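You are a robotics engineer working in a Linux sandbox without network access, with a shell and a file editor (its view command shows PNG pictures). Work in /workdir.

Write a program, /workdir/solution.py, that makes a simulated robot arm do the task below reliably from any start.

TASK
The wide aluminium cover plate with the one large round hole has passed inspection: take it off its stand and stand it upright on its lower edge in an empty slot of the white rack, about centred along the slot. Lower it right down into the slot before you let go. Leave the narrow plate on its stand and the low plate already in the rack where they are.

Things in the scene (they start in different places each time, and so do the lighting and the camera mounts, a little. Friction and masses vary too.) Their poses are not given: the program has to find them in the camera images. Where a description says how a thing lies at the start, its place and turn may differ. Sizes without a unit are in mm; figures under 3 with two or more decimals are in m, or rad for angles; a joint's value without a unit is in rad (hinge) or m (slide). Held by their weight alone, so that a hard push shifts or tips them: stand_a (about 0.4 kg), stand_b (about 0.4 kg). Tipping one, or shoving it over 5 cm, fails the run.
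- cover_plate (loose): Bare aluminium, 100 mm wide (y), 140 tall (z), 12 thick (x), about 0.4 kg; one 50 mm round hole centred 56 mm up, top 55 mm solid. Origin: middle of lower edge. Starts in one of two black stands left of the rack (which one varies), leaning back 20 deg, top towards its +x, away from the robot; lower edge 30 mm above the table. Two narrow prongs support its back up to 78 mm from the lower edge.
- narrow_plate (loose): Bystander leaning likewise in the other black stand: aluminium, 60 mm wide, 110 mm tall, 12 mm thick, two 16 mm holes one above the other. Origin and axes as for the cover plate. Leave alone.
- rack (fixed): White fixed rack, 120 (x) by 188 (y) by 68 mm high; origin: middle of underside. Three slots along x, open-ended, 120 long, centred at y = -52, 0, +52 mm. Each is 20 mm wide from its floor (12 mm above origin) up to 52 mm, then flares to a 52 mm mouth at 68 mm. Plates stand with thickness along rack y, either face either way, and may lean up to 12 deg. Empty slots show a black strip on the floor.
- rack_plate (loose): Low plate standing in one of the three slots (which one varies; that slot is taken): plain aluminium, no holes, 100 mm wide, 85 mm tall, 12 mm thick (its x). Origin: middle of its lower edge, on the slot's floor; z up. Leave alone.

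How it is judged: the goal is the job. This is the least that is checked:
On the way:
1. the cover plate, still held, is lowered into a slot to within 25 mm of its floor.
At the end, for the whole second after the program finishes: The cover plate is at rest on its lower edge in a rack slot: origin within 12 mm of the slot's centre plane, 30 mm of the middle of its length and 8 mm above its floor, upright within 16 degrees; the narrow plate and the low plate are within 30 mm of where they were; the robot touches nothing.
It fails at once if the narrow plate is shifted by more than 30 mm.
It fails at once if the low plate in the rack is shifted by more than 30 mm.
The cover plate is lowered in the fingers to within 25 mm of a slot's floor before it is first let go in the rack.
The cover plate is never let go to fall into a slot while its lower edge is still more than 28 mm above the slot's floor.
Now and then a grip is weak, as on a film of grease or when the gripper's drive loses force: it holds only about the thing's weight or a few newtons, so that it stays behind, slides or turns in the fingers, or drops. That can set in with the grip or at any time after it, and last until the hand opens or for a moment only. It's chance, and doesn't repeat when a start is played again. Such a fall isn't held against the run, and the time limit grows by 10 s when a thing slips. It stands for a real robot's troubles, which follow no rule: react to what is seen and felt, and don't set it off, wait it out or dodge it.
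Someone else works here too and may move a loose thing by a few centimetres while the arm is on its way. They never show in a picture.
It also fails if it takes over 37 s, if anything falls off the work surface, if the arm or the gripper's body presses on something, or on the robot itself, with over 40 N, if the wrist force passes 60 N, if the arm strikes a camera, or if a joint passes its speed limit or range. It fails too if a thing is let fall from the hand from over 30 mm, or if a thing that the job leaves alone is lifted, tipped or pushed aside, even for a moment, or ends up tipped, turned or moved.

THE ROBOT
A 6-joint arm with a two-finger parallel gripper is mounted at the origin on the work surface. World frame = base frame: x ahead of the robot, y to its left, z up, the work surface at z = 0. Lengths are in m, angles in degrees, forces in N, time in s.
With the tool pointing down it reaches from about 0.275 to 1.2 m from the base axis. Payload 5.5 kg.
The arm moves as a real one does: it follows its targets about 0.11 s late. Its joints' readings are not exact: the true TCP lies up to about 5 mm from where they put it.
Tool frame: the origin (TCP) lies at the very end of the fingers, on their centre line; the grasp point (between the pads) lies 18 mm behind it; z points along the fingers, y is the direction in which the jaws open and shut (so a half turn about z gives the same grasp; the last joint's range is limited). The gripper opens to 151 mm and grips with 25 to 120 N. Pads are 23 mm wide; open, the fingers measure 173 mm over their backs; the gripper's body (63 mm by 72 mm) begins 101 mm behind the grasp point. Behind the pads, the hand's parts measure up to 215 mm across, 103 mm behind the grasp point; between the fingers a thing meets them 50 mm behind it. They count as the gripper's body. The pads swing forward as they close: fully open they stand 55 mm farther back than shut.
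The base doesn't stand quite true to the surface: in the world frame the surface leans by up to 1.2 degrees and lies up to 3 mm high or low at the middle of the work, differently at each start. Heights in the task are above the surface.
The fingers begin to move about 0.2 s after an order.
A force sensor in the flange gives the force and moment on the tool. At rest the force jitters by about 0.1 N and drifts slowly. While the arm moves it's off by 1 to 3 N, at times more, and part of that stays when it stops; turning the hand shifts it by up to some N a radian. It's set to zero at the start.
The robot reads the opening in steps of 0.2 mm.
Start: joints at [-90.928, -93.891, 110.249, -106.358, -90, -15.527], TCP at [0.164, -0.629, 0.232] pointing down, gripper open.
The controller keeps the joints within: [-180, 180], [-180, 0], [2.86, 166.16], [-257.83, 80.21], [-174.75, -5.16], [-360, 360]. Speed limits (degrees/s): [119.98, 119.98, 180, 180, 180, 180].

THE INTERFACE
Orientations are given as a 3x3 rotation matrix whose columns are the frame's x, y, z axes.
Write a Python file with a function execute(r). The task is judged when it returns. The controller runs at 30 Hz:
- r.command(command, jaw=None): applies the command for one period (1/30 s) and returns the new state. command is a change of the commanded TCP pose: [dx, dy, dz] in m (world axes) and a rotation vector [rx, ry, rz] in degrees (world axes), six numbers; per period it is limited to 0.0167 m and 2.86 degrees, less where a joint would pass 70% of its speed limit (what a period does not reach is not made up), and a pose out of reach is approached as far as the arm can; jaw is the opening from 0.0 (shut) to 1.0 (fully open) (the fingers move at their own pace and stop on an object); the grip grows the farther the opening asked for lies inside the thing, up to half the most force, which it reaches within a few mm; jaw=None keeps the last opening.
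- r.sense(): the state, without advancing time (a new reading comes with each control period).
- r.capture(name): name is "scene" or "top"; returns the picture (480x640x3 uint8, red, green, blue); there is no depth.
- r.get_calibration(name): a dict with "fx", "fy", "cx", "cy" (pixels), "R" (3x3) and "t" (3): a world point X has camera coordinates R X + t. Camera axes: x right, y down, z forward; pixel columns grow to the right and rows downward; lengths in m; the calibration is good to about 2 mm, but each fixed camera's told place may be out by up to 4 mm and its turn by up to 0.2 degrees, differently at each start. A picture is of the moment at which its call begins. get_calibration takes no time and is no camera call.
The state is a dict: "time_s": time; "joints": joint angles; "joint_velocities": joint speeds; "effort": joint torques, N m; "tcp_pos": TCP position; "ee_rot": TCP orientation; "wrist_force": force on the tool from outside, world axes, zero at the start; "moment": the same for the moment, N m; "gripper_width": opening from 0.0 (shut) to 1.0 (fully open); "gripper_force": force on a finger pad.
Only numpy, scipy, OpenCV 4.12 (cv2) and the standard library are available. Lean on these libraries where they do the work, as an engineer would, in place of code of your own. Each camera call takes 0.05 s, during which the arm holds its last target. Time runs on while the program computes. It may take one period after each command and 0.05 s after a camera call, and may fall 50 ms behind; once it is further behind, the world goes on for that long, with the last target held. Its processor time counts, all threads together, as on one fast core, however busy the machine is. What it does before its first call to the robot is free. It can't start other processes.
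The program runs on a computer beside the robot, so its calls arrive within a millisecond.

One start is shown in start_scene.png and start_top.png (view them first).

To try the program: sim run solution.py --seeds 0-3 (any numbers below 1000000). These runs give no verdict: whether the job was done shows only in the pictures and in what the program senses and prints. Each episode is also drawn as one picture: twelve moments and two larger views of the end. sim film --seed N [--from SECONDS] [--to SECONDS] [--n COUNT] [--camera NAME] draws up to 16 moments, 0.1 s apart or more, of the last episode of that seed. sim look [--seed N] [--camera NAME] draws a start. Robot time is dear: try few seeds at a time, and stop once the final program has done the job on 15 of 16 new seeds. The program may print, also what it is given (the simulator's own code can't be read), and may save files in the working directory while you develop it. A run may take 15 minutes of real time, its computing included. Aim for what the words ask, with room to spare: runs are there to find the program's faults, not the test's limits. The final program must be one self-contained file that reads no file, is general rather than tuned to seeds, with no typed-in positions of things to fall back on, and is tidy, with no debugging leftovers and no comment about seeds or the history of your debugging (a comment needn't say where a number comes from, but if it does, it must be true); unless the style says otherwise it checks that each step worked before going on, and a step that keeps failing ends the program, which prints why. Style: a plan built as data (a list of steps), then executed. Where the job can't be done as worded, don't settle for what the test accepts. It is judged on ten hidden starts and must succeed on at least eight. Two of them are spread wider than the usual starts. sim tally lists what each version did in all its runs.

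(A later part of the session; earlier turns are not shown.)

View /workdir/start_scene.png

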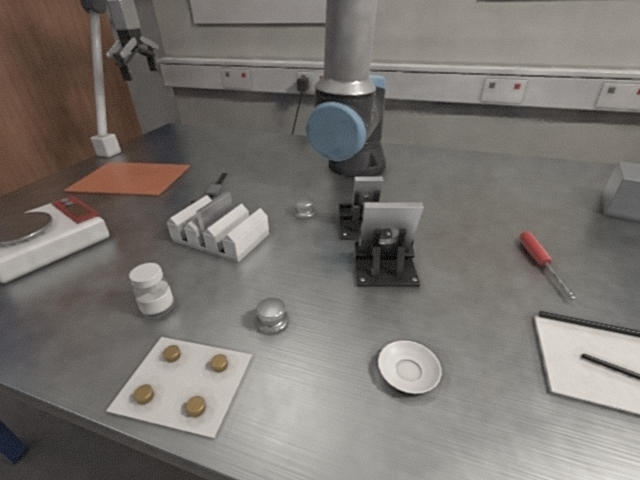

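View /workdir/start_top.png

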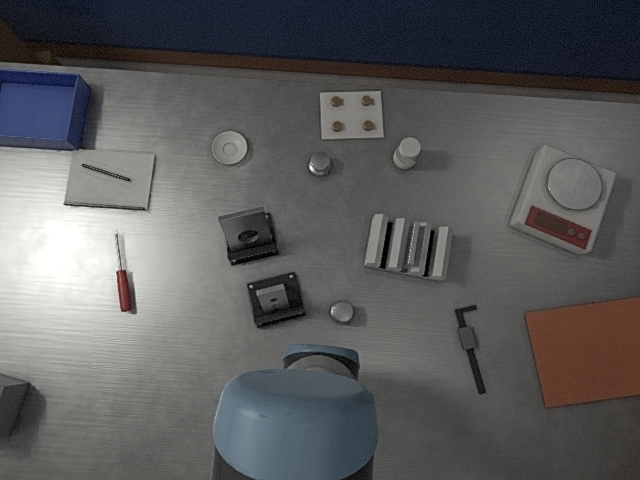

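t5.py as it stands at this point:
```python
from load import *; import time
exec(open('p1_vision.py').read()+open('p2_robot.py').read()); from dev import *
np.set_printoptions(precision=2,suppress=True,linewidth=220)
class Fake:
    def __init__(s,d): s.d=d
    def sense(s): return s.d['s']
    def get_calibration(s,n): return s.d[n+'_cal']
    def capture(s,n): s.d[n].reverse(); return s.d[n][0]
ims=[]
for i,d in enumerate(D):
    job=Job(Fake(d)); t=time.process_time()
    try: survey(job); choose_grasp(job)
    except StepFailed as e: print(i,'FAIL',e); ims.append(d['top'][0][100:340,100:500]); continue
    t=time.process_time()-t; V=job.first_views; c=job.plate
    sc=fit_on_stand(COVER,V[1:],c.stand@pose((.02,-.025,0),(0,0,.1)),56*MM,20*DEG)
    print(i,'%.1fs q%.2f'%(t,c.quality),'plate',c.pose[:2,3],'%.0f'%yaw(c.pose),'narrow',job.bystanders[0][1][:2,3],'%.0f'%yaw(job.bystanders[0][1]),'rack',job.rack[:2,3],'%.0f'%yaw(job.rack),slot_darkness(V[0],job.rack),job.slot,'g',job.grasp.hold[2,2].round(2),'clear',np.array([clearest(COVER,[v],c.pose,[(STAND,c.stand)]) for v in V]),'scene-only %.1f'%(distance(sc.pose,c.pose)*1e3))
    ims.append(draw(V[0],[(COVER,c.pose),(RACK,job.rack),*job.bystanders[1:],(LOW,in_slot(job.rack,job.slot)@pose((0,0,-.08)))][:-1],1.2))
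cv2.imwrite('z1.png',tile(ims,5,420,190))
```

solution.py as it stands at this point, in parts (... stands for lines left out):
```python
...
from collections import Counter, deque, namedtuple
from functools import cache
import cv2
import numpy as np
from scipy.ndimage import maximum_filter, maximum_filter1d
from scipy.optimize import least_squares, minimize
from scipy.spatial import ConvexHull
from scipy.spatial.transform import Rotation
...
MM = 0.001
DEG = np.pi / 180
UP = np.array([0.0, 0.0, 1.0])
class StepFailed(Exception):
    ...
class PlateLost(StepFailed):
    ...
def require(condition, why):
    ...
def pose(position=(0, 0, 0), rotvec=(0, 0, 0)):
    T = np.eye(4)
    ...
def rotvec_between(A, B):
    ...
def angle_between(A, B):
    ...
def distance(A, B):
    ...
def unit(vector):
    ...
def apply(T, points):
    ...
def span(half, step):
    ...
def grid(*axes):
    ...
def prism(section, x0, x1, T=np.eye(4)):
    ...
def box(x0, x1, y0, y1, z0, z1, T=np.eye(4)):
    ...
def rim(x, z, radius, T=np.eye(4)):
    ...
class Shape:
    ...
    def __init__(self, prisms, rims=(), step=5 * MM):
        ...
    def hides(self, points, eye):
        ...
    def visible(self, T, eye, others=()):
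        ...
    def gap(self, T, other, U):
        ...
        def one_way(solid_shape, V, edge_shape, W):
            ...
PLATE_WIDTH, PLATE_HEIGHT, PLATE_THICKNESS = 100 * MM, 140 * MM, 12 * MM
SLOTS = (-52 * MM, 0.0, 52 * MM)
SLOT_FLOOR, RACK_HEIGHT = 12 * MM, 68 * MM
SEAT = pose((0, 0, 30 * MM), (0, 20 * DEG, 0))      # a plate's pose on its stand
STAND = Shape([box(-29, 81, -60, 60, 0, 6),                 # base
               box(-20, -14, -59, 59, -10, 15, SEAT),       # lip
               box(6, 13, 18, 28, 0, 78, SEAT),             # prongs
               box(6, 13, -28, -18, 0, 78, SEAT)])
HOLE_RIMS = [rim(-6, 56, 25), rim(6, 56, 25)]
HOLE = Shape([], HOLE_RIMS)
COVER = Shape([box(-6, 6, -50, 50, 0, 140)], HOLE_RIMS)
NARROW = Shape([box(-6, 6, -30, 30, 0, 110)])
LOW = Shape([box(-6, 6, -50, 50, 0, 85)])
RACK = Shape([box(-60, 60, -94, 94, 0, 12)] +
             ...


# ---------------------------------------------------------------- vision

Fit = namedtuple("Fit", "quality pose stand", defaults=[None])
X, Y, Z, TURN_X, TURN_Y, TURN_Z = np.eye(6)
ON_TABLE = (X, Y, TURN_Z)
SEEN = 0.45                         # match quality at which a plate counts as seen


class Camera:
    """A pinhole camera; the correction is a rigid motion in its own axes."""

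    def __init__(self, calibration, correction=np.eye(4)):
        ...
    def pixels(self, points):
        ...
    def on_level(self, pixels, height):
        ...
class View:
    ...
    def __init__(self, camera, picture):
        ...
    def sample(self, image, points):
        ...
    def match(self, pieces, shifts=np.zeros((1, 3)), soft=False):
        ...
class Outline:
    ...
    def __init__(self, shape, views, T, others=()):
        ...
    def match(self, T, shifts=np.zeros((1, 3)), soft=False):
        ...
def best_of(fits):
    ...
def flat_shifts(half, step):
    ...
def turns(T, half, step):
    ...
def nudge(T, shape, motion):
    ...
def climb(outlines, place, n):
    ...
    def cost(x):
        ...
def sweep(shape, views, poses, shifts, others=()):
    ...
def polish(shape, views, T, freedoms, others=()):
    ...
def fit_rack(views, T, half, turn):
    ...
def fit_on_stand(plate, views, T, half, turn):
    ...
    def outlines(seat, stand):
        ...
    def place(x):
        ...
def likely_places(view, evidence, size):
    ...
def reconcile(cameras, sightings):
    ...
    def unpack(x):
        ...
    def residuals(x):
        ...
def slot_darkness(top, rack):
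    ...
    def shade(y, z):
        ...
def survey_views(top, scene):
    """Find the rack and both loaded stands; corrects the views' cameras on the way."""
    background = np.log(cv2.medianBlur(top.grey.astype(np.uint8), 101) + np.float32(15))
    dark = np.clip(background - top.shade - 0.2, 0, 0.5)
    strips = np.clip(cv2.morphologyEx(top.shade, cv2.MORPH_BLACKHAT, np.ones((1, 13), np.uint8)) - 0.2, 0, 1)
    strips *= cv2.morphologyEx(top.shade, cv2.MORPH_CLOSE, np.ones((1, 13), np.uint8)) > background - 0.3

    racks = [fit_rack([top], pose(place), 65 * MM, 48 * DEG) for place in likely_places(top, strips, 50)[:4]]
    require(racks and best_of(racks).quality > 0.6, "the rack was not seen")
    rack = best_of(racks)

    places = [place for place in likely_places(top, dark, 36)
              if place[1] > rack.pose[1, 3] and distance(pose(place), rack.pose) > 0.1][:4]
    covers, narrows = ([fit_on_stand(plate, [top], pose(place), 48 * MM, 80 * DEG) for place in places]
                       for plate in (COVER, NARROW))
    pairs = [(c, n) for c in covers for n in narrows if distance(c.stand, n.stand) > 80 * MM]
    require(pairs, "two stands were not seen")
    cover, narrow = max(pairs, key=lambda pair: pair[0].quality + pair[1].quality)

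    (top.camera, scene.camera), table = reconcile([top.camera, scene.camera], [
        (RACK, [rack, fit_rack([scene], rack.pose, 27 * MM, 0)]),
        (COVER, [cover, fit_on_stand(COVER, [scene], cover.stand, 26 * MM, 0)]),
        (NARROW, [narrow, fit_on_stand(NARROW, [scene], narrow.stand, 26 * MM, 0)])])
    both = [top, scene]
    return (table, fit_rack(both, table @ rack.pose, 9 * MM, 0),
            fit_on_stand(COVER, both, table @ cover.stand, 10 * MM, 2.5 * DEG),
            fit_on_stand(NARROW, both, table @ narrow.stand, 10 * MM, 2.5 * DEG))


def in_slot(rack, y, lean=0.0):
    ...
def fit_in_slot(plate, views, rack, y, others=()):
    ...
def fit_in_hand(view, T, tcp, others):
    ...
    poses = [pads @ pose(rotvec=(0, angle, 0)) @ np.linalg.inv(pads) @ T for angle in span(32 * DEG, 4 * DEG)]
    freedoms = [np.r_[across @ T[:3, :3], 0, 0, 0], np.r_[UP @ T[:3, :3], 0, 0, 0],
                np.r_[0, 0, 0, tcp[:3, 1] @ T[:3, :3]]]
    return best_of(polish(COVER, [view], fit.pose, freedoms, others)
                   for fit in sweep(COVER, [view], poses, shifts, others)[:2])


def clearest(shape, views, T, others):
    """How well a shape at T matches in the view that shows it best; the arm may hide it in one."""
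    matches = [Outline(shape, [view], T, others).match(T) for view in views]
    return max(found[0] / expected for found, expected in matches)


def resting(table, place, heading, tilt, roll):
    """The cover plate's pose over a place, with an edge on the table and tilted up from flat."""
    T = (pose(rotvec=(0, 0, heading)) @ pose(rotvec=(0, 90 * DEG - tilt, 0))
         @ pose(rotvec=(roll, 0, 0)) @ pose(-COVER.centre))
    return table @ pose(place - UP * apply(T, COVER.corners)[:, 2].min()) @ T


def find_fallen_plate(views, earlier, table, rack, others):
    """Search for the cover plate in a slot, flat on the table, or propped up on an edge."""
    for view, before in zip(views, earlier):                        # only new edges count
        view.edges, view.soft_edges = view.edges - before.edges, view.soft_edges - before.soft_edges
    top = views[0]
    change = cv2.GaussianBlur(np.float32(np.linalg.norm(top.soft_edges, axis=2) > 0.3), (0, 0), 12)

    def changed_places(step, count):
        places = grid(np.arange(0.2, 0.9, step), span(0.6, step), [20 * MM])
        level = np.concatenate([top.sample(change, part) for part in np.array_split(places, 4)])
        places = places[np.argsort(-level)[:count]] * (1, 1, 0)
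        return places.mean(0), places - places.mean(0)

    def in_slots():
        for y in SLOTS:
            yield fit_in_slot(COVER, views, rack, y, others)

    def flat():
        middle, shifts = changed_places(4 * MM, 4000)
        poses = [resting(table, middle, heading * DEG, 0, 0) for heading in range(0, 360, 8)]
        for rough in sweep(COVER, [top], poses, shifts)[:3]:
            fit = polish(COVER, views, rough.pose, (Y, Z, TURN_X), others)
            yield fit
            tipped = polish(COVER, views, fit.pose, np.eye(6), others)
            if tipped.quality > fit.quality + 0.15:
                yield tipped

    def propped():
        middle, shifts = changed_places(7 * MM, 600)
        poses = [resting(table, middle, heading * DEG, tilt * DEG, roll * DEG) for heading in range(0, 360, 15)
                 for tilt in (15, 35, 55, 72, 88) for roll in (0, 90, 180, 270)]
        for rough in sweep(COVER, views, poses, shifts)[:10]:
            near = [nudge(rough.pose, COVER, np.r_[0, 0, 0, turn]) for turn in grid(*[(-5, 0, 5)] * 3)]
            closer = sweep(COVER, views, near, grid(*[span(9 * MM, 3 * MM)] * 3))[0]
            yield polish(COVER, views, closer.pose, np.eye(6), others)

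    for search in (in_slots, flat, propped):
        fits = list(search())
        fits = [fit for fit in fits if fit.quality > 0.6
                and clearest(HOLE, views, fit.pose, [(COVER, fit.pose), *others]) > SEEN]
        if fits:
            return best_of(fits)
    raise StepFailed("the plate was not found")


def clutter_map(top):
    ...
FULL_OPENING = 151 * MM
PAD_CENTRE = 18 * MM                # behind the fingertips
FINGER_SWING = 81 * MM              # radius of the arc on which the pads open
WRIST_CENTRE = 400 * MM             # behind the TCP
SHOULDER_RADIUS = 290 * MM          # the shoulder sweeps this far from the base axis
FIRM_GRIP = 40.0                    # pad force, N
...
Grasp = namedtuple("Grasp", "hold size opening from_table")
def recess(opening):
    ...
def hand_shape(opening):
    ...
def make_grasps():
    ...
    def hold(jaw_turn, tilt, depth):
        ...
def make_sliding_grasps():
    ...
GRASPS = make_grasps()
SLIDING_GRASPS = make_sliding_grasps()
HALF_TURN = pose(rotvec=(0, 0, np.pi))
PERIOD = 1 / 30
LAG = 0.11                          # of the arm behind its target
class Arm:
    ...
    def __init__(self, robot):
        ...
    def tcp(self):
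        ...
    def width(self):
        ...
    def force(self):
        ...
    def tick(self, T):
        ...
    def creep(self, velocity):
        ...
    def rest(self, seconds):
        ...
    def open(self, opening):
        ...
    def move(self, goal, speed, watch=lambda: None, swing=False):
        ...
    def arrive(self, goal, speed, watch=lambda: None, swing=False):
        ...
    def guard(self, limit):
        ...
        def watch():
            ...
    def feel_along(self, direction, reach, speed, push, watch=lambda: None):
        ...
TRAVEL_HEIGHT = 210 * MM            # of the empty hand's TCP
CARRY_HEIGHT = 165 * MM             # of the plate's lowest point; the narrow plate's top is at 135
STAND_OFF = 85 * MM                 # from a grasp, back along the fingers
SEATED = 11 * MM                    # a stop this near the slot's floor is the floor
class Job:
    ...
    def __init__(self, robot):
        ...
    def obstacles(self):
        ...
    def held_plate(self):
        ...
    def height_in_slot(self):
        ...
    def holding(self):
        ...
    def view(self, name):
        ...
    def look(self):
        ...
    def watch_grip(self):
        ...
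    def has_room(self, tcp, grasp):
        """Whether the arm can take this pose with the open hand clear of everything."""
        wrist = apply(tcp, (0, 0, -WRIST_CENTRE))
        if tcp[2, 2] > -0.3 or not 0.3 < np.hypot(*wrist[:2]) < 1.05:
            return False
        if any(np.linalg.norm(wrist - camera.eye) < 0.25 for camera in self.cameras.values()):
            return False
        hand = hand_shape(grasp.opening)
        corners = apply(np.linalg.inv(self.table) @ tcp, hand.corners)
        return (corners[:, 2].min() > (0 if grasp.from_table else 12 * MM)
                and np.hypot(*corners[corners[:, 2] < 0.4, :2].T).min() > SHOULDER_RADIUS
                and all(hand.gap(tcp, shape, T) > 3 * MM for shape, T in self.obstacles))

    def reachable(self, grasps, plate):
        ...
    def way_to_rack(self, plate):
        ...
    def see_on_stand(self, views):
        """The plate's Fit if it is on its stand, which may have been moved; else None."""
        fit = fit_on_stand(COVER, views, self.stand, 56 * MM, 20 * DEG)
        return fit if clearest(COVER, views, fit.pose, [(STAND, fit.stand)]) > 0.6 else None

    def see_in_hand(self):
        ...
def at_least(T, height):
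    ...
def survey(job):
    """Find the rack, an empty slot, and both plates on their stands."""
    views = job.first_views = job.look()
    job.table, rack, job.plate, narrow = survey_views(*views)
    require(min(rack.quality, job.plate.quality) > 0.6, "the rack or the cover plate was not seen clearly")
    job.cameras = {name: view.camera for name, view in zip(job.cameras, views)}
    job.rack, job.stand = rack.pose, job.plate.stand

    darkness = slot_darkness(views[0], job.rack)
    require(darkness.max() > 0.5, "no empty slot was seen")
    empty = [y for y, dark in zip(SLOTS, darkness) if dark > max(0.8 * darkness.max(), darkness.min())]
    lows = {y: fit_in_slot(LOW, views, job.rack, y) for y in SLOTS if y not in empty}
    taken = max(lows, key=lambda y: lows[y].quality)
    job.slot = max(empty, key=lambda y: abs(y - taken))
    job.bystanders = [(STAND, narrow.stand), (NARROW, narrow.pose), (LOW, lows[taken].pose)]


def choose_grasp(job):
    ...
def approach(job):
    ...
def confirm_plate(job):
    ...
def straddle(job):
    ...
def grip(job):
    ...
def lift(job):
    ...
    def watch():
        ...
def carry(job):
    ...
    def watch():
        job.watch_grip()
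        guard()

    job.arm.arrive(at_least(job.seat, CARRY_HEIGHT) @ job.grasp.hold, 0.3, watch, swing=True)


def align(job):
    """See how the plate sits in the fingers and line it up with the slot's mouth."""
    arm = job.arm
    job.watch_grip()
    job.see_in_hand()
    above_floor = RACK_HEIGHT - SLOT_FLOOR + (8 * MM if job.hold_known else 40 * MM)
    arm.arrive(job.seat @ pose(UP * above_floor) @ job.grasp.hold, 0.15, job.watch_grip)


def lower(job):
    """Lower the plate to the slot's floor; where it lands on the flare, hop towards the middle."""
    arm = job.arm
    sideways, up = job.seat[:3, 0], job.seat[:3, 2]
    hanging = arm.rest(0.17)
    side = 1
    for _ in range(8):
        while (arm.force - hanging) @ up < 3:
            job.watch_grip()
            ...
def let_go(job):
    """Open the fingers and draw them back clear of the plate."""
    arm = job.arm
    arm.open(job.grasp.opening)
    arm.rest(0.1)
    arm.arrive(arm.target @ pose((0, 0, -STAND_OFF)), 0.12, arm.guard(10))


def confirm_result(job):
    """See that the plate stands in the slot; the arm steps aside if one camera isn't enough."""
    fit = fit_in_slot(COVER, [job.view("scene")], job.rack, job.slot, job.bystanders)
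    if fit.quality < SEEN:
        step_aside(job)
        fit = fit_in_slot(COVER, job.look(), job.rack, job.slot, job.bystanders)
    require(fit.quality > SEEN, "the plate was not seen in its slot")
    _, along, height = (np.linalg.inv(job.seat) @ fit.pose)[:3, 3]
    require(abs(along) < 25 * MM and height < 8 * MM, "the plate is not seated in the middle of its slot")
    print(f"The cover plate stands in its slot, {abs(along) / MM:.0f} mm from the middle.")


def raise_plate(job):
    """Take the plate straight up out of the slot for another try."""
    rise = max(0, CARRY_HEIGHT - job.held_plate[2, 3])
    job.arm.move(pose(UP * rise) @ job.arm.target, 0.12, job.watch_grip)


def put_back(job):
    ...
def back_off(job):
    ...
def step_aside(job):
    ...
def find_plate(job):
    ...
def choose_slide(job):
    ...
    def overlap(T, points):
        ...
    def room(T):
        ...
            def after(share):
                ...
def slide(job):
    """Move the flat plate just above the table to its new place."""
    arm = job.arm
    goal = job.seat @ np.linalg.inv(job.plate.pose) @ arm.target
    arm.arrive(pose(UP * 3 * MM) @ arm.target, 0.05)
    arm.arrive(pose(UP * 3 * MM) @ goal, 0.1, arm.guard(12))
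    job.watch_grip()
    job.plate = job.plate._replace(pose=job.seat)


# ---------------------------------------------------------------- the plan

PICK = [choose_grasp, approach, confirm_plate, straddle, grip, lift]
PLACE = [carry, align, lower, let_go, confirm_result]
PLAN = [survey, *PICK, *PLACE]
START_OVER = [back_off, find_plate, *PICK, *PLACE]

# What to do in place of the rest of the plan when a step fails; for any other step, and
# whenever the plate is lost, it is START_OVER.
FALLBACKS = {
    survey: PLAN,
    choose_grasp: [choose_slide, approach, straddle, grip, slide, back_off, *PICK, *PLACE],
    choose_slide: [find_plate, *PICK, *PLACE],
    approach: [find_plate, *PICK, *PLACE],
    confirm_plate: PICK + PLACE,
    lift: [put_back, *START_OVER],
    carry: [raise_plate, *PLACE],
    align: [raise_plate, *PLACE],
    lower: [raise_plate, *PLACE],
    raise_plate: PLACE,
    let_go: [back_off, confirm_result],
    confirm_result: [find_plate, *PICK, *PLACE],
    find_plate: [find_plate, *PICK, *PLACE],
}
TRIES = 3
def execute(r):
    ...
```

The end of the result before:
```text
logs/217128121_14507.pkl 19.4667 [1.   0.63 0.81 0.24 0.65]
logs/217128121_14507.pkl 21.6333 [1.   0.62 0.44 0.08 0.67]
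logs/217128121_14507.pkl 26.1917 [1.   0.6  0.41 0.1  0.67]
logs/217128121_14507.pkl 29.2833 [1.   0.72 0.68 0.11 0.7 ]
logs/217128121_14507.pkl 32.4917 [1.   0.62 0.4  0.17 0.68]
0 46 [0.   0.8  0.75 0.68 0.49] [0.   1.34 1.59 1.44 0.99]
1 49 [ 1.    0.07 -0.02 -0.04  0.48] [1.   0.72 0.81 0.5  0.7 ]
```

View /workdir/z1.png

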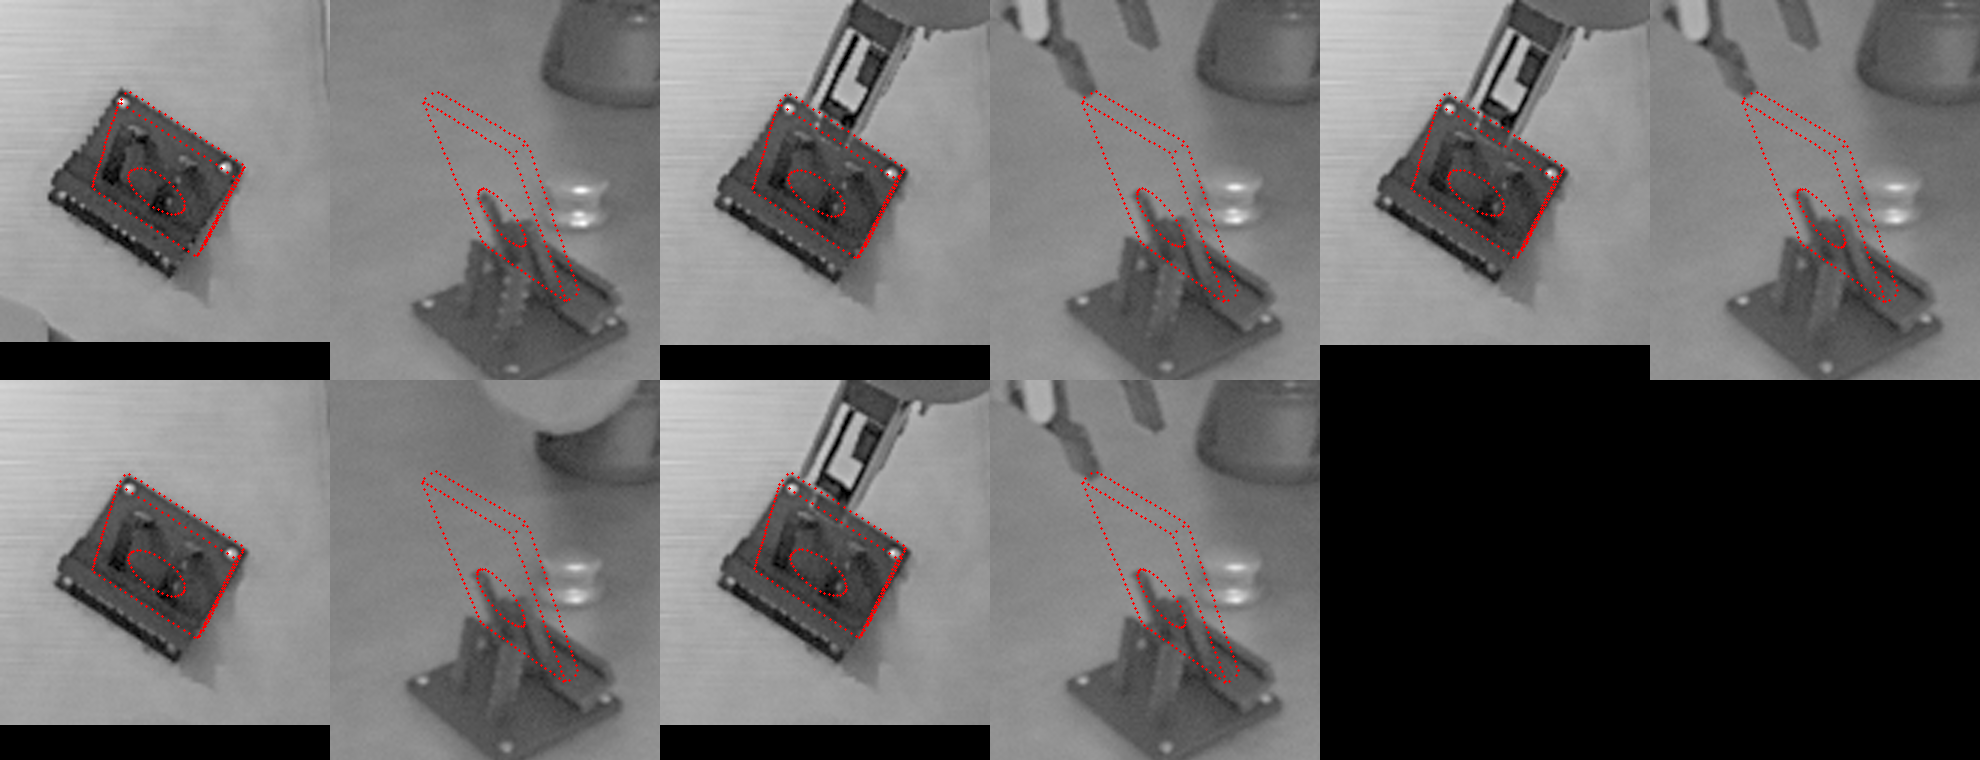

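```bash
cd /workdir; python - <<'E'
def rep(a,b):
    global s
    assert s.count(a)==1,(s.count(a),a); s=s.replace(a,b)
def between(a,b,new):
    global s
    i=s.index(a); j=s.index(b,i); s=s[:i]+new+s[j:]
s=open('p1_vision.py').read()
between('def clearest','def resting','''def shows_cover(views, T, others):
    """Whether the cover plate's outline and its hole are both seen; the arm may hide one view."""
    def clearest(shape):
        matches = [Outline(shape, [view], T, [(COVER, T), *others]).match(T) for view in views]
        return max(found[0] / expected for found, expected in matches)

    return clearest(COVER) > CLEAR and clearest(HOLE) > SEEN


''')
between('        fits = list(search())','        if fits:','''        fits = [fit for fit in search() if fit.quality > CLEAR and shows_cover(views, fit.pose, others)]
''')
rep("SEEN = 0.45                         # match quality at which a plate counts as seen","SEEN, CLEAR = 0.45, 0.6             # match qualities; a good match is about 1, clutter about 0.2")
rep("best_of(racks).quality > 0.6","best_of(racks).quality > CLEAR")
open('p1_vision.py','w').write(s)
s=open('p2_robot.py').read()
rep("clearest(COVER, views, fit.pose, [(STAND, fit.stand)]) > 0.6","shows_cover(views, fit.pose, [(STAND, fit.stand)])")
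rep("job.plate.quality) > 0.6","job.plate.quality) > CLEAR")
rep("camera.eye) < 0.25","camera.eye) < 0.2")
between('def align(job)','def lower','''def align(job):
    """See how the plate sits in the fingers and line it up with the slot's mouth."""
    def watch():
        job.watch_grip()
        require(job.weak_periods != 1, "the plate may have slid in the fingers")

    job.see_in_hand()
    job.watch_grip()
    above_floor = RACK_HEIGHT - SLOT_FLOOR + (8 * MM if job.hold_known else 25 * MM)
    job.arm.arrive(job.seat @ pose(UP * above_floor) @ job.grasp.hold, 0.15, watch)


''')
between('def confirm_result','def raise_plate','''def confirm_result(job):
    """See that the plate stands in the slot; the arm steps aside if one camera leaves doubt."""
    def seated(views):
        fit = fit_in_slot(COVER, views, job.rack, job.slot, job.bystanders)
        _, along, height = (np.linalg.inv(job.seat) @ fit.pose)[:3, 3]
        return fit.quality > SEEN and abs(along) < 22 * MM and height < 7 * MM

    if not seated([job.view("scene")]):
        step_aside(job)
        require(seated(job.look()), "the plate is not standing in the middle of its slot")
    print("Done: the cover plate stands in its slot.")


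''')
rep("    align: [raise_plate, *PLACE],","    align: [align, lower, let_go, confirm_result],")
open('p2_robot.py','w').write(s)
E
cat p1_vision.py p2_robot.py > solution.py; cat solution.py; awk 'length>115' solution.py
```

```text
"""Move the cover plate from its stand into an empty slot of the rack.

Things are found by matching their edges in both camera pictures. The last
millimetres of the grasp and of the insertion are done by feel.
"""
from collections import Counter, deque, namedtuple
from functools import cache

import cv2
import numpy as np
from scipy.ndimage import maximum_filter, maximum_filter1d
from scipy.optimize import least_squares, minimize
from scipy.spatial import ConvexHull
from scipy.spatial.transform import Rotation

cv2.setNumThreads(1)

MM = 0.001
DEG = np.pi / 180
UP = np.array([0.0, 0.0, 1.0])


class StepFailed(Exception):
    """A step's check did not pass."""


class PlateLost(StepFailed):
    """The plate is no longer between the fingers."""


def require(condition, why):
    if not condition:
        raise StepFailed(why)


# ---------------------------------------------------------------- geometry

def pose(position=(0, 0, 0), rotvec=(0, 0, 0)):
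    T = np.eye(4)
    T[:3, :3] = cv2.Rodrigues(np.array(rotvec, float))[0]
    T[:3, 3] = position
    return T


def rotvec_between(A, B):
    """The turn, in world axes, from pose A to pose B."""
    return Rotation.from_matrix(B[:3, :3] @ A[:3, :3].T).as_rotvec()


def angle_between(A, B):
    return np.linalg.norm(rotvec_between(A, B))


def distance(A, B):
    return np.linalg.norm(A[:3, 3] - B[:3, 3])


def unit(vector):
    return vector / np.linalg.norm(vector)


def apply(T, points):
    return np.asarray(points) @ T[:3, :3].T + T[:3, 3]


def span(half, step):
    return np.linspace(-half, half, 2 * round(half / step) + 1)


def grid(*axes):
    return np.stack(np.meshgrid(*axes, indexing="ij"), -1).reshape(-1, len(axes))


def prism(section, x0, x1, T=np.eye(4)):
    """The two end faces of a convex (y, z) section drawn out along x; sizes in mm."""
    return [apply(T, np.c_[np.full(len(section), x), section] * MM) for x in (x0, x1)]


def box(x0, x1, y0, y1, z0, z1, T=np.eye(4)):
    return prism([(y0, z0), (y1, z0), (y1, z1), (y0, z1)], x0, x1, T)


def rim(x, z, radius, T=np.eye(4)):
    """The rim of a round hole bored along x; sizes in mm."""
    angle = np.linspace(0, 2 * np.pi, 36, endpoint=False)
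    return apply(T, np.c_[np.full(36, x), radius * np.cos(angle), z + radius * np.sin(angle)] * MM)


class Shape:
    """Short pieces of a thing's edges, and the convex solids that can hide them."""

    def __init__(self, prisms, rims=(), step=5 * MM):
        loops = [face for ends in prisms for face in ends] + list(rims)
        self.corners = np.vstack(loops)
        self.centre = (self.corners.min(0) + self.corners.max(0)) / 2
        self.solids = [np.unique(ConvexHull(np.vstack(ends)).equations.round(7), axis=0)
                       for ends in prisms]
        lines = [line for ends in prisms for line in zip(*ends)]
        for loop in loops:
            lines += zip(loop, np.roll(loop, 1, 0))
        cuts = [np.linspace(a, b, 1 + max(1, round(np.linalg.norm(b - a) / step))) for a, b in lines]
        self.pieces = np.vstack([np.stack([c[:-1], c[1:]], 1) for c in cuts])

    def hides(self, points, eye):
        """Which of the points are behind one of the solids, seen from the eye."""
        hidden = np.zeros(len(points), bool)
        for faces in self.solids:
            at_point = faces[:, :3] @ points.T + faces[:, 3:] + 0.2 * MM
            at_eye = faces[:, :3] @ eye[:, None] + faces[:, 3:] + 0.2 * MM
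            crossing = at_point / (at_point - at_eye + 1e-12)
            enter = np.where(at_point > at_eye, crossing, 0).max(0)
            leave = np.where(at_point < at_eye, crossing, 1).min(0)
            hidden |= np.maximum(enter, 0) < np.minimum(leave, 1)
        return hidden

    def visible(self, T, eye, others=()):
        """The edge pieces seen from the eye; others are (shape, pose) in the way."""
        pieces = self.pieces
        for shape, U in [(self, T), *others]:
            back = np.linalg.inv(U)
            pieces = pieces[~shape.hides(apply(back @ T, pieces.mean(1)), apply(back, eye))]
        return pieces

    def gap(self, T, other, U):
        """About how far this shape at T is from another at U; negative if they overlap."""
        def one_way(solid_shape, V, edge_shape, W):
            points = apply(np.linalg.inv(V) @ W, edge_shape.pieces[:, 0]).T
            return min((faces[:, :3] @ points + faces[:, 3:]).max(0).min() for faces in solid_shape.solids)

        return min(one_way(self, T, other, U), one_way(other, U, self, T))


# ---------------------------------------------------------------- the things

PLATE_WIDTH, PLATE_HEIGHT, PLATE_THICKNESS = 100 * MM, 140 * MM, 12 * MM
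SLOTS = (-52 * MM, 0.0, 52 * MM)
SLOT_FLOOR, RACK_HEIGHT = 12 * MM, 68 * MM
SEAT = pose((0, 0, 30 * MM), (0, 20 * DEG, 0))      # a plate's pose on its stand

STAND = Shape([box(-29, 81, -60, 60, 0, 6),                 # base
               box(-20, -14, -59, 59, -10, 15, SEAT),       # lip
               box(6, 13, 18, 28, 0, 78, SEAT),             # prongs
               box(6, 13, -28, -18, 0, 78, SEAT)])
HOLE_RIMS = [rim(-6, 56, 25), rim(6, 56, 25)]
HOLE = Shape([], HOLE_RIMS)
COVER = Shape([box(-6, 6, -50, 50, 0, 140)], HOLE_RIMS)
NARROW = Shape([box(-6, 6, -30, 30, 0, 110)])
LOW = Shape([box(-6, 6, -50, 50, 0, 85)])
RACK = Shape([box(-60, 60, -94, 94, 0, 12)] +
             [prism([(y - 16, 12), (y + 16, 12), (y + 16, 52), (y, 68), (y - 16, 52)], -60, 60)
              for y in (-78, -26, 26, 78)], step=6 * MM)


# ---------------------------------------------------------------- vision

Fit = namedtuple("Fit", "quality pose stand", defaults=[None])
X, Y, Z, TURN_X, TURN_Y, TURN_Z = np.eye(6)
ON_TABLE = (X, Y, TURN_Z)
SEEN, CLEAR = 0.45, 0.6             # match qualities; a good match is about 1, clutter about 0.2


class Camera:
    """A pinhole camera; the correction is a rigid motion in its own axes."""

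    def __init__(self, calibration, correction=np.eye(4)):
        c = self.calibration = calibration
        extrinsic = correction @ np.r_[np.c_[c["R"], c["t"]], [[0, 0, 0, 1]]]
        self.P = np.array([[c["fx"], 0, c["cx"], 0], [0, c["fy"], c["cy"], 0], [0, 0, 1, 0]]) @ extrinsic
        self.eye = np.linalg.inv(extrinsic)[:3, 3]

    def pixels(self, points):
        h = points @ self.P[:, :3].T + self.P[:, 3]
        return h[..., :2] / h[..., 2:]

    def on_level(self, pixels, height):
        rays = np.linalg.solve(self.P[:, :3], np.c_[pixels, np.ones(len(pixels))].T).T
        return self.eye + rays * (height - self.eye[2]) / rays[:, 2:]


class View:
    """A picture as a map of edge directions that hardly depends on the lighting."""

    def __init__(self, camera, picture):
        self.camera = camera
        self.grey = cv2.cvtColor(picture, cv2.COLOR_RGB2GRAY)
        self.shade = np.log(self.grey + 15)
        smooth = cv2.GaussianBlur(self.shade, (0, 0), 0.6)
        gx, gy = (cv2.Scharr(smooth, -1, *order, scale=1 / 32) for order in ((1, 0), (0, 1)))
        energy = cv2.GaussianBlur(gx * gx + gy * gy, (0, 0), 1.5) + 0.02 ** 2
        # The gradient's angle is doubled, so light-to-dark and dark-to-light count alike.
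        self.edges = cv2.merge([(gx * gx - gy * gy) / energy, 2 * gx * gy / energy])
        self.soft_edges = cv2.GaussianBlur(self.edges, (0, 0), 1.2)

    def sample(self, image, points):
        return cv2.remap(image, self.camera.pixels(points).astype(np.float32)[None], None, cv2.INTER_LINEAR)[0]

    def match(self, pieces, shifts=np.zeros((1, 3)), soft=False):
        """Pixels of edge found along the pieces for each shift, and pixels expected."""
        if len(pieces) == 0:
            return np.zeros(len(shifts)), 0.0
        P = self.camera.P
        ends = self.camera.pixels(pieces)
        du, dv = (ends[:, 1] - ends[:, 0]).T
        length = np.hypot(du, dv) + 1e-9
        wanted = np.c_[(dv * dv - du * du) / length, -2 * du * dv / length].astype(np.float32)
        middles = (P[:, :3] @ (pieces[:, 0] + pieces[:, 1]).T / 2 + P[:, 3:]).astype(np.float32)
        h = middles[:, None] + (P[:, :3] @ shifts.T).astype(np.float32)[:, :, None]
        found = cv2.remap(self.soft_edges if soft else self.edges, h[0] / h[2], h[1] / h[2], cv2.INTER_LINEAR)
        return found.reshape(len(shifts), -1) @ wanted.ravel(), length.sum()


class Outline:
    """The edges of a shape that each view can see while it is near a given pose."""

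    def __init__(self, shape, views, T, others=()):
        self.seen = [(view, shape.visible(T, view.camera.eye, others)) for view in views]

    def match(self, T, shifts=np.zeros((1, 3)), soft=False):
        found, expected = zip(*(view.match(apply(T, pieces), shifts, soft) for view, pieces in self.seen))
        return sum(found), sum(expected) + 1


def best_of(fits):
    return max(fits, key=lambda fit: fit.quality)


def flat_shifts(half, step):
    return grid(span(half, step), span(half, step), [0])


def turns(T, half, step):
    return [T @ pose(rotvec=(0, 0, angle)) for angle in span(half, step)]


def nudge(T, shape, motion):
    """Move a shape about its centre; motion is in its own axes, in steps of about a pixel."""
    return T @ pose(shape.centre + motion[:3] * 1.5 * MM, motion[3:] * 1.2 * DEG) @ pose(-shape.centre)


def climb(outlines, place, n):
    """Maximise the match over n numbers that place() turns into a pose for each outline."""
    def cost(x):
        found, expected = zip(*(outline.match(T) for outline, T in zip(outlines, place(x))))
        return -sum(found)[0] / sum(expected)

    best = minimize(cost, np.zeros(n), method="Nelder-Mead", options=dict(
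        initial_simplex=np.r_[np.zeros((1, n)), np.eye(n)], xatol=0.15, fatol=0.004, maxfev=40 * n))
    return Fit(-best.fun, *place(best.x))


def sweep(shape, views, poses, shifts, others=()):
    """Try every pose with every shift; returns each pose at its best shift, best first."""
    fits = []
    for T in poses:
        found, expected = Outline(shape, views, T, others).match(T, shifts, soft=True)
        fits.append(Fit(found.max() / expected, pose(shifts[found.argmax()]) @ T))
    return sorted(fits, key=lambda fit: -fit.quality)


def polish(shape, views, T, freedoms, others=()):
    """The best match near T, moving only along the given freedoms."""
    return climb([Outline(shape, views, T, others)],
                 lambda x: [nudge(T, shape, x @ np.array(freedoms))], len(freedoms))


def fit_rack(views, T, half, turn):
    """The rack's pose within the given distance and turn of T."""
    if half > 30 * MM:
        rough = sweep(RACK, views, turns(T, turn, 6 * DEG), flat_shifts(half, 5 * MM))[0]
        return fit_rack(views, rough.pose, 6 * MM, 3 * DEG)
    rough = sweep(RACK, views, turns(T, turn, 3 * DEG), flat_shifts(half, 3 * MM))[0]
    return polish(RACK, views, rough.pose, ON_TABLE)


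def fit_on_stand(plate, views, T, half, turn):
    """The poses of a plate and of its stand, which is within the given distance and turn of T."""
    def outlines(seat, stand):
        return Outline(plate, views, seat, [(STAND, stand)]), Outline(STAND, views, stand, [(plate, seat)])

    step = 4 * MM if half > 30 * MM else 2 * MM
    slack = round(36 * MM / step)               # the plate may sit anywhere along the shelf
    xs, ys = span(half, step), span(half + slack * step, step)
    seen, fits = outlines(T @ SEAT, T), []
    for U in turns(T, turn, step * 1.25 * DEG / MM):
        shifts = grid(xs, ys, [0]) @ U[:3, :3].T
        on_plate, on_stand = (outline.match(V, shifts, soft=True)[0].reshape(len(xs), -1)
                              for outline, V in zip(seen, (U @ SEAT, U)))
        total = (on_stand + maximum_filter1d(on_plate, 2 * slack + 1, axis=1))[:, slack:-slack]
        i, j = np.unravel_index(total.argmax(), total.shape)
        k = j + on_plate[i, j:j + 2 * slack + 1].argmax()
        fits.append(Fit(total.max(), U @ pose((xs[i], ys[k], 0)) @ SEAT, U @ pose((xs[i], ys[j + slack], 0))))
    rough = best_of(fits)
    if half > 30 * MM:
        return fit_on_stand(plate, views, rough.stand, 8 * MM, 5 * DEG)
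    offset = (np.linalg.inv(rough.stand) @ rough.pose)[1, 3]

    def place(x):
        stand = nudge(rough.stand, STAND, x[:3] @ np.array(ON_TABLE))
        return stand @ pose((0, offset + (x[3] - x[1]) * 1.5 * MM, 0)) @ SEAT, stand

    return climb(outlines(rough.pose, rough.stand), place, 4)


def likely_places(view, evidence, size):
    """Places in front of the robot where the evidence, averaged over size pixels, peaks."""
    level = cv2.GaussianBlur(evidence, (0, 0), size / 3)
    rows, columns = np.nonzero((level == maximum_filter(level, size)) & (level > 0.01))
    order = np.argsort(-level[rows, columns])
    places = view.camera.on_level(np.c_[columns, rows][order], 20 * MM) * (1, 1, 0)
    return places[(places[:, 0] > 0.28) & (places[:, 0] < 0.85) & (np.abs(places[:, 1]) < 0.6)]


def reconcile(cameras, sightings):
    """Correct the cameras and find the table's plane so that both pictures agree.

    Each sighting is a shape and its fit in each camera. The errors are shared out
    by how large each is expected to be. Returns the cameras and the table's frame.
    """
    spread = np.r_[np.tile(np.repeat([2.3 * MM, 0.11 * DEG], 3), 2), 1.7 * MM, 0.5 * DEG, 0.5 * DEG]
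    centres = np.array([[apply(fit.pose, shape.centre) for fit in fits] for shape, fits in sightings])
    seen = [camera.pixels(centres[:, i]) for i, camera in enumerate(cameras)]
    middle = centres[:, 0].mean(0) * (1, 1, 0)

    def unpack(x):
        e = x[:15] * spread
        corrected = [Camera(camera.calibration, pose(*np.split(part, 2)))
                     for camera, part in zip(cameras, np.split(e[:12], 2))]
        return corrected, pose(middle + e[12] * UP, (e[13], e[14], 0)) @ pose(-middle)

    def residuals(x):
        corrected, table = unpack(x)
        points = apply(table, centres[:, 0] + np.c_[x[15:].reshape(-1, 2) * MM, np.zeros(len(centres))])
        misses = [(camera.pixels(points) - uv).ravel() / 0.4 for camera, uv in zip(corrected, seen)]
        return np.concatenate([x[:15], *misses])

    return unpack(least_squares(residuals, np.zeros(15 + 2 * len(centres))).x)


def slot_darkness(top, rack):
    """For each slot, how much darker than the rack's ridges its darkest lengthwise line is."""
    def shade(y, z):
        line = apply(rack, grid(span(35 * MM, 5 * MM), [y], [z]))
        return np.median(top.sample(top.shade, line))

    ridges = np.median([shade(y * MM, RACK_HEIGHT) for y in (-78, -26, 26, 78)])
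    return np.array([ridges - min(shade(y + dy, SLOT_FLOOR) for dy in span(12 * MM, MM)) for y in SLOTS])


def survey_views(top, scene):
    """Find the rack and both loaded stands; corrects the views' cameras on the way."""
    background = np.log(cv2.medianBlur(top.grey.astype(np.uint8), 101) + np.float32(15))
    dark = np.clip(background - top.shade - 0.2, 0, 0.5)
    strips = np.clip(cv2.morphologyEx(top.shade, cv2.MORPH_BLACKHAT, np.ones((1, 13), np.uint8)) - 0.2, 0, 1)
< truncated lines 354-697 >
... -WRIST_CENTRE))
        if tcp[2, 2] > -0.3 or not 0.3 < np.hypot(*wrist[:2]) < 1.05:
            return False
        if any(np.linalg.norm(wrist - camera.eye) < 0.2 for camera in self.cameras.values()):
            return False
        hand = hand_shape(grasp.opening)
        corners = apply(np.linalg.inv(self.table) @ tcp, hand.corners)
        return (corners[:, 2].min() > (0 if grasp.from_table else 12 * MM)
                and np.hypot(*corners[corners[:, 2] < 0.4, :2].T).min() > SHOULDER_RADIUS
                and all(hand.gap(tcp, shape, T) > 3 * MM for shape, T in self.obstacles))

    def reachable(self, grasps, plate):
        """Those grasps that have room at the plate, each the way round that turns the hand least."""
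        for grasp in grasps:
            hold = min((grasp.hold, grasp.hold @ HALF_TURN),
                       key=lambda hold: angle_between(self.arm.target, plate @ hold))
            if all(self.has_room(plate @ hold @ pose((0, 0, -back)), grasp)
                   for back in (0, STAND_OFF / 2, STAND_OFF)):
                yield grasp._replace(hold=hold)

    def way_to_rack(self, plate):
        """The best grasp with room at the plate and at the rack, and the plate's seat; or None."""
        seats = [in_slot(self.rack, self.slot) @ turn for turn in (np.eye(4), HALF_TURN)]
        for grasp in self.reachable(GRASPS, plate):
            for seat in sorted(seats, key=lambda seat: angle_between(plate, seat)):
                if self.has_room(seat @ grasp.hold, grasp):
                    return grasp, seat
        return None

    def see_on_stand(self, views):
        """The plate's Fit if it is on its stand, which may have been moved; else None."""
        fit = fit_on_stand(COVER, views, self.stand, 56 * MM, 20 * DEG)
        return fit if shows_cover(views, fit.pose, [(STAND, fit.stand)]) else None

    def see_in_hand(self):
        """Update where the plate sits in the fingers, if the picture shows it."""
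        tcp = self.arm.tcp
        in_the_way = [(hand_shape(self.grasp.size), tcp), *self.obstacles]
        fit = fit_in_hand(self.view("scene"), self.held_plate, tcp, in_the_way)
        self.hold_known = fit.quality > SEEN
        if self.hold_known:
            self.grasp = self.grasp._replace(hold=np.linalg.inv(fit.pose) @ tcp)


def at_least(T, height):
    return pose(UP * max(0, height - T[2, 3])) @ T


# ---------------------------------------------------------------- the steps

def survey(job):
    """Find the rack, an empty slot, and both plates on their stands."""
    views = job.first_views = job.look()
    job.table, rack, job.plate, narrow = survey_views(*views)
    require(min(rack.quality, job.plate.quality) > CLEAR, "the rack or the cover plate was not seen clearly")
    job.cameras = {name: view.camera for name, view in zip(job.cameras, views)}
    job.rack, job.stand = rack.pose, job.plate.stand

    darkness = slot_darkness(views[0], job.rack)
    require(darkness.max() > 0.5, "no empty slot was seen")
    empty = [y for y, dark in zip(SLOTS, darkness) if dark > max(0.8 * darkness.max(), darkness.min())]
    lows = {y: fit_in_slot(LOW, views, job.rack, y) for y in SLOTS if y not in empty}
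    taken = max(lows, key=lambda y: lows[y].quality)
    job.slot = max(empty, key=lambda y: abs(y - taken))
    job.bystanders = [(STAND, narrow.stand), (NARROW, narrow.pose), (LOW, lows[taken].pose)]


def choose_grasp(job):
    way = job.way_to_rack(job.plate.pose)
    require(way, "there is no room to pick the plate up where it lies")
    job.grasp, job.seat = way


def approach(job):
    """Bring the open hand to just short of the plate."""
    arm = job.arm
    arm.opening = job.grasp.opening
    goal = job.plate.pose @ job.grasp.hold @ pose((0, 0, -STAND_OFF))
    far = distance(arm.target, goal) > 0.1
    if far:
        arm.move(at_least(goal, TRAVEL_HEIGHT), 0.44, arm.guard(25), swing=True)
    arm.arrive(goal, 0.22, arm.guard(12))


def confirm_plate(job):
    """Check that nobody has moved the plate on its stand in the meantime."""
    fit = job.see_on_stand(job.look()) if job.plate.stand is not None else None
    if fit and (distance(fit.pose, job.plate.pose) > 7 * MM or angle_between(fit.pose, job.plate.pose) > 4 * DEG):
        job.plate, job.stand = fit, fit.stand
        raise StepFailed("the plate has been moved")


def straddle(job):
    """Put the open fingers round the plate."""
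    arm, grasp = job.arm, job.grasp
    goal = job.plate.pose @ grasp.hold
    if not grasp.from_table:
        arm.arrive(goal, 0.09, arm.guard(6))
        return
    # The pads swing forward as they close, so while open they stand higher than at the grasp.
    swing = (recess(grasp.opening) - recess(grasp.size)) * -goal[2, 2]
    arm.arrive(pose(UP * (9 * MM - swing)) @ goal, 0.1, arm.guard(6))
    require(arm.feel_along(-UP, 20 * MM, 6 * MM, 2), "the fingertips did not find the table")
    arm.move(pose(UP * (swing + 2 * MM)) @ arm.target, 0.05)
    arm.rest(0.1)


def grip(job):
    """Close slowly; when one pad touches first, move the hand over so as not to drag the plate."""
    arm, size = job.arm, job.grasp.size
    jaw_axis = arm.target[:3, 1]
    before = arm.rest(0.13)
    off_centre = None
    for opening in np.arange(min(arm.opening, size + 20 * MM), size - 4 * MM, -1 * MM):
        arm.opening = opening
        push = (arm.force - before) @ jaw_axis
        if off_centre is None and arm.state["gripper_force"] > 0.1 and abs(push) > 0.4:
            off_centre = np.sign(push) * max(arm.width - size, 0) / 2
        step = np.clip(off_centre or 0, -1.2 * MM, 1.2 * MM)
        off_centre = off_centre and off_centre - step
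        arm.creep(jaw_axis * step / PERIOD)
    arm.opening = 0
    for _ in range(12):                 # give way as the squeezing pads press the plate down
        arm.creep(UP * 3 * MM * ((arm.force - before) @ UP > 8))
    job.picked_at, job.weak_periods = arm.target, 0
    require(abs(arm.width - size) < 6 * MM, "the fingers did not close on the plate")
    require(arm.state["gripper_force"] > FIRM_GRIP, "the grip is weak")


def lift(job):
    """Draw the plate out along its own plane if it stands, straight up if it lies."""
    arm, plate = job.arm, job.held_plate
    direction = unit(0.9 * plate[:3, 2] + 0.1 * UP) if plate[2, 2] > 0.85 else UP
    rise = CARRY_HEIGHT - apply(plate, COVER.corners)[:, 2].min()
    guard = arm.guard(25)

    def watch():
        guard()
        job.watch_grip()
        require(job.weak_periods < 6, "the grip is weak")

    arm.move(pose(direction * rise / direction[2]) @ arm.target, 0.15, watch)


def carry(job):
    """Bring the plate upright over its slot."""
    guard = job.arm.guard(30)

    def watch():
        job.watch_grip()
        guard()

    job.arm.arrive(at_least(job.seat, CARRY_HEIGHT) @ job.grasp.hold, 0.3, watch, swing=True)


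def align(job):
    """See how the plate sits in the fingers and line it up with the slot's mouth."""
    def watch():
        job.watch_grip()
        require(job.weak_periods != 1, "the plate may have slid in the fingers")

    job.see_in_hand()
    job.watch_grip()
    above_floor = RACK_HEIGHT - SLOT_FLOOR + (8 * MM if job.hold_known else 25 * MM)
    job.arm.arrive(job.seat @ pose(UP * above_floor) @ job.grasp.hold, 0.15, watch)


def lower(job):
    """Lower the plate to the slot's floor; where it lands on the flare, hop towards the middle."""
    arm = job.arm
    sideways, up = job.seat[:3, 0], job.seat[:3, 2]
    hanging = arm.rest(0.17)
    side = 1
    for _ in range(8):
        while (arm.force - hanging) @ up < 3:
            job.watch_grip()
            require(job.height_in_slot > -20 * MM, "the slot's floor was not felt")
            descent = 25 * MM if job.hold_known and job.height_in_slot > 8 * MM else 12 * MM
            push = (arm.force - hanging) @ sideways
            give = np.sign(push) * np.clip(abs(push) - 0.8, 0, 5) * 4 * MM
            arm.creep(give * sideways - descent * up)
        contact = arm.rest(0.1) - hanging
        job.watch_grip()
        if contact @ up < 2.5:
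            continue
        if job.height_in_slot > SEATED and not job.hold_known:
            job.see_in_hand()           # a plate that has slid down meets the floor early
        if job.height_in_slot < SEATED:
            return
        if abs(contact @ sideways) > 0.8:
            side = np.sign(contact @ sideways)
        arm.move(pose(side * 3.5 * MM * sideways + 2 * MM * up) @ arm.target, 0.04)
        arm.rest(0.13)
    raise StepFailed("the plate stopped short of the slot's floor")


def let_go(job):
    """Open the fingers and draw them back clear of the plate."""
    arm = job.arm
    arm.open(job.grasp.opening)
    arm.rest(0.1)
    arm.arrive(arm.target @ pose((0, 0, -STAND_OFF)), 0.12, arm.guard(10))


def confirm_result(job):
    """See that the plate stands in the slot; the arm steps aside if one camera leaves doubt."""
    def seated(views):
        fit = fit_in_slot(COVER, views, job.rack, job.slot, job.bystanders)
        _, along, height = (np.linalg.inv(job.seat) @ fit.pose)[:3, 3]
        return fit.quality > SEEN and abs(along) < 22 * MM and height < 7 * MM

    if not seated([job.view("scene")]):
        step_aside(job)
        require(seated(job.look()), "the plate is not standing in the middle of its slot")
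    print("Done: the cover plate stands in its slot.")


def raise_plate(job):
    """Take the plate straight up out of the slot for another try."""
    rise = max(0, CARRY_HEIGHT - job.held_plate[2, 3])
    job.arm.move(pose(UP * rise) @ job.arm.target, 0.12, job.watch_grip)


def put_back(job):
    """Lower a badly held plate to where it came from."""
    arm = job.arm
    way = job.picked_at[:3, 3] - arm.target[:3, 3]
    length = np.linalg.norm(way)
    if not job.holding or length < 2 * MM:
        return
    # It may have slid in the fingers, so the last part is done by feel.
    by_feel = min(length, 55 * MM)
    arm.move(pose(-unit(way) * by_feel) @ job.picked_at, 0.12, job.watch_grip)
    arm.feel_along(unit(way), by_feel, 25 * MM, 4, job.watch_grip)


def back_off(job):
    """Open the hand and, if it is low, draw it back along the fingers."""
    arm = job.arm
    arm.open(job.grasp.opening)
    if arm.target[2, 3] < TRAVEL_HEIGHT:
        arm.arrive(arm.target @ pose((0, 0, -STAND_OFF)), 0.18)


def step_aside(job):
    """Take the arm out of the cameras' way."""
    arm = job.arm
    arm.move(at_least(arm.target, TRAVEL_HEIGHT), 0.25)
    lookout = min((job.lookout, job.lookout @ HALF_TURN), key=lambda T: angle_between(arm.target, T))
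    arm.arrive(lookout, 0.46, swing=True)


def find_plate(job):
    """Find the plate again: on its stand, or wherever it has fallen."""
    fit = job.see_on_stand(job.look())
    if fit is None:
        step_aside(job)
        views = job.look()
        fit = job.see_on_stand(views) or find_fallen_plate(views, job.first_views, job.table, job.rack, job.obstacles)
    job.plate = fit
    if fit.stand is not None:
        job.stand = fit.stand


def choose_slide(job):
    """Plan the shortest slide over bare table that ends where a flat plate can be picked up."""
    plate, top = job.plate.pose, job.first_views[0]
    require(plate[2, 0] < -0.98, "the plate is neither lying flat nor within reach")
    clutter = clutter_map(top)
    face = grid([0], span(50 * MM, 10 * MM), span(70 * MM, 10 * MM)) + COVER.centre
    finger_room = grid([0], span(75 * MM, 5 * MM), span(25 * MM, 5 * MM) + 115 * MM)

    def overlap(T, points):
        return top.sample(clutter, apply(T, points)).sum()

    options = grid(np.arange(30, 220, 30) * MM, np.arange(0, 360, 20) * DEG, span(150 * DEG, 25 * DEG))
    options = options[np.argsort(options[:, 0] + 50 * MM * np.abs(options[:, 2]))]
    def room(T):
        return min(COVER.gap(T, shape, U) for shape, U in job.obstacles)

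    most_overlap, least_room = overlap(plate, face) + 1, min(room(plate) - 1 * MM, 6 * MM)
    for grasp in job.reachable(SLIDING_GRASPS, plate):
        start, plate_in_hand = plate @ grasp.hold, np.linalg.inv(grasp.hold)
        for length, bearing, turn in options:
            shift = job.table[:3, :3] @ (length * np.cos(bearing), length * np.sin(bearing), 0)

            def after(share):
                return pose(share * shift) @ start @ pose(rotvec=(0, 0, share * turn)) @ plate_in_hand

            goal, shares = after(1), np.linspace(0.1, 1, 10)
            if (overlap(goal, np.r_[face, finger_room]) < 1
                    and all(overlap(after(share), face) < most_overlap for share in shares)
                    and job.has_room(goal @ grasp.hold, grasp) and job.way_to_rack(goal)
                    and all(room(after(share)) > least_room for share in shares)):
                job.grasp, job.seat = grasp, goal
                return
    raise StepFailed("there is no room to slide the plate")


def slide(job):
    """Move the flat plate just above the table to its new place."""
    arm = job.arm
    goal = job.seat @ np.linalg.inv(job.plate.pose) @ arm.target
    arm.arrive(pose(UP * 3 * MM) @ arm.target, 0.05)
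    arm.arrive(pose(UP * 3 * MM) @ goal, 0.1, arm.guard(12))
    job.watch_grip()
    job.plate = job.plate._replace(pose=job.seat)


# ---------------------------------------------------------------- the plan

PICK = [choose_grasp, approach, confirm_plate, straddle, grip, lift]
PLACE = [carry, align, lower, let_go, confirm_result]
PLAN = [survey, *PICK, *PLACE]
START_OVER = [back_off, find_plate, *PICK, *PLACE]

# What to do in place of the rest of the plan when a step fails; for any other step, and
# whenever the plate is lost, it is START_OVER.
FALLBACKS = {
    survey: PLAN,
    choose_grasp: [choose_slide, approach, straddle, grip, slide, back_off, *PICK, *PLACE],
    choose_slide: [find_plate, *PICK, *PLACE],
    approach: [find_plate, *PICK, *PLACE],
    confirm_plate: PICK + PLACE,
    lift: [put_back, *START_OVER],
    carry: [raise_plate, *PLACE],
    align: [align, lower, let_go, confirm_result],
    lower: [raise_plate, *PLACE],
    raise_plate: PLACE,
    let_go: [back_off, confirm_result],
    confirm_result: [find_plate, *PICK, *PLACE],
    find_plate: [find_plate, *PICK, *PLACE],
}
TRIES = 3


def execute(r):
    job = Job(r)
    agenda, failures = deque(PLAN), Counter()
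    while agenda:
        step = agenda.popleft()
        try:
            step(job)
        except StepFailed as failure:
            failures[step] += 1
            print(f"{r.sense()['time_s']:.1f} s, {step.__name__}: {failure}")
            if failures[step] >= TRIES:
                print(f"Giving up: {step.__name__} failed {TRIES} times.")
                return
            lost = isinstance(failure, PlateLost)
            agenda = deque(START_OVER if lost else FALLBACKS.get(step, START_OVER))
        fit = job.see_on_stand(views) or find_fallen_plate(views, job.first_views, job.table, job.rack, job.obstacles)
```

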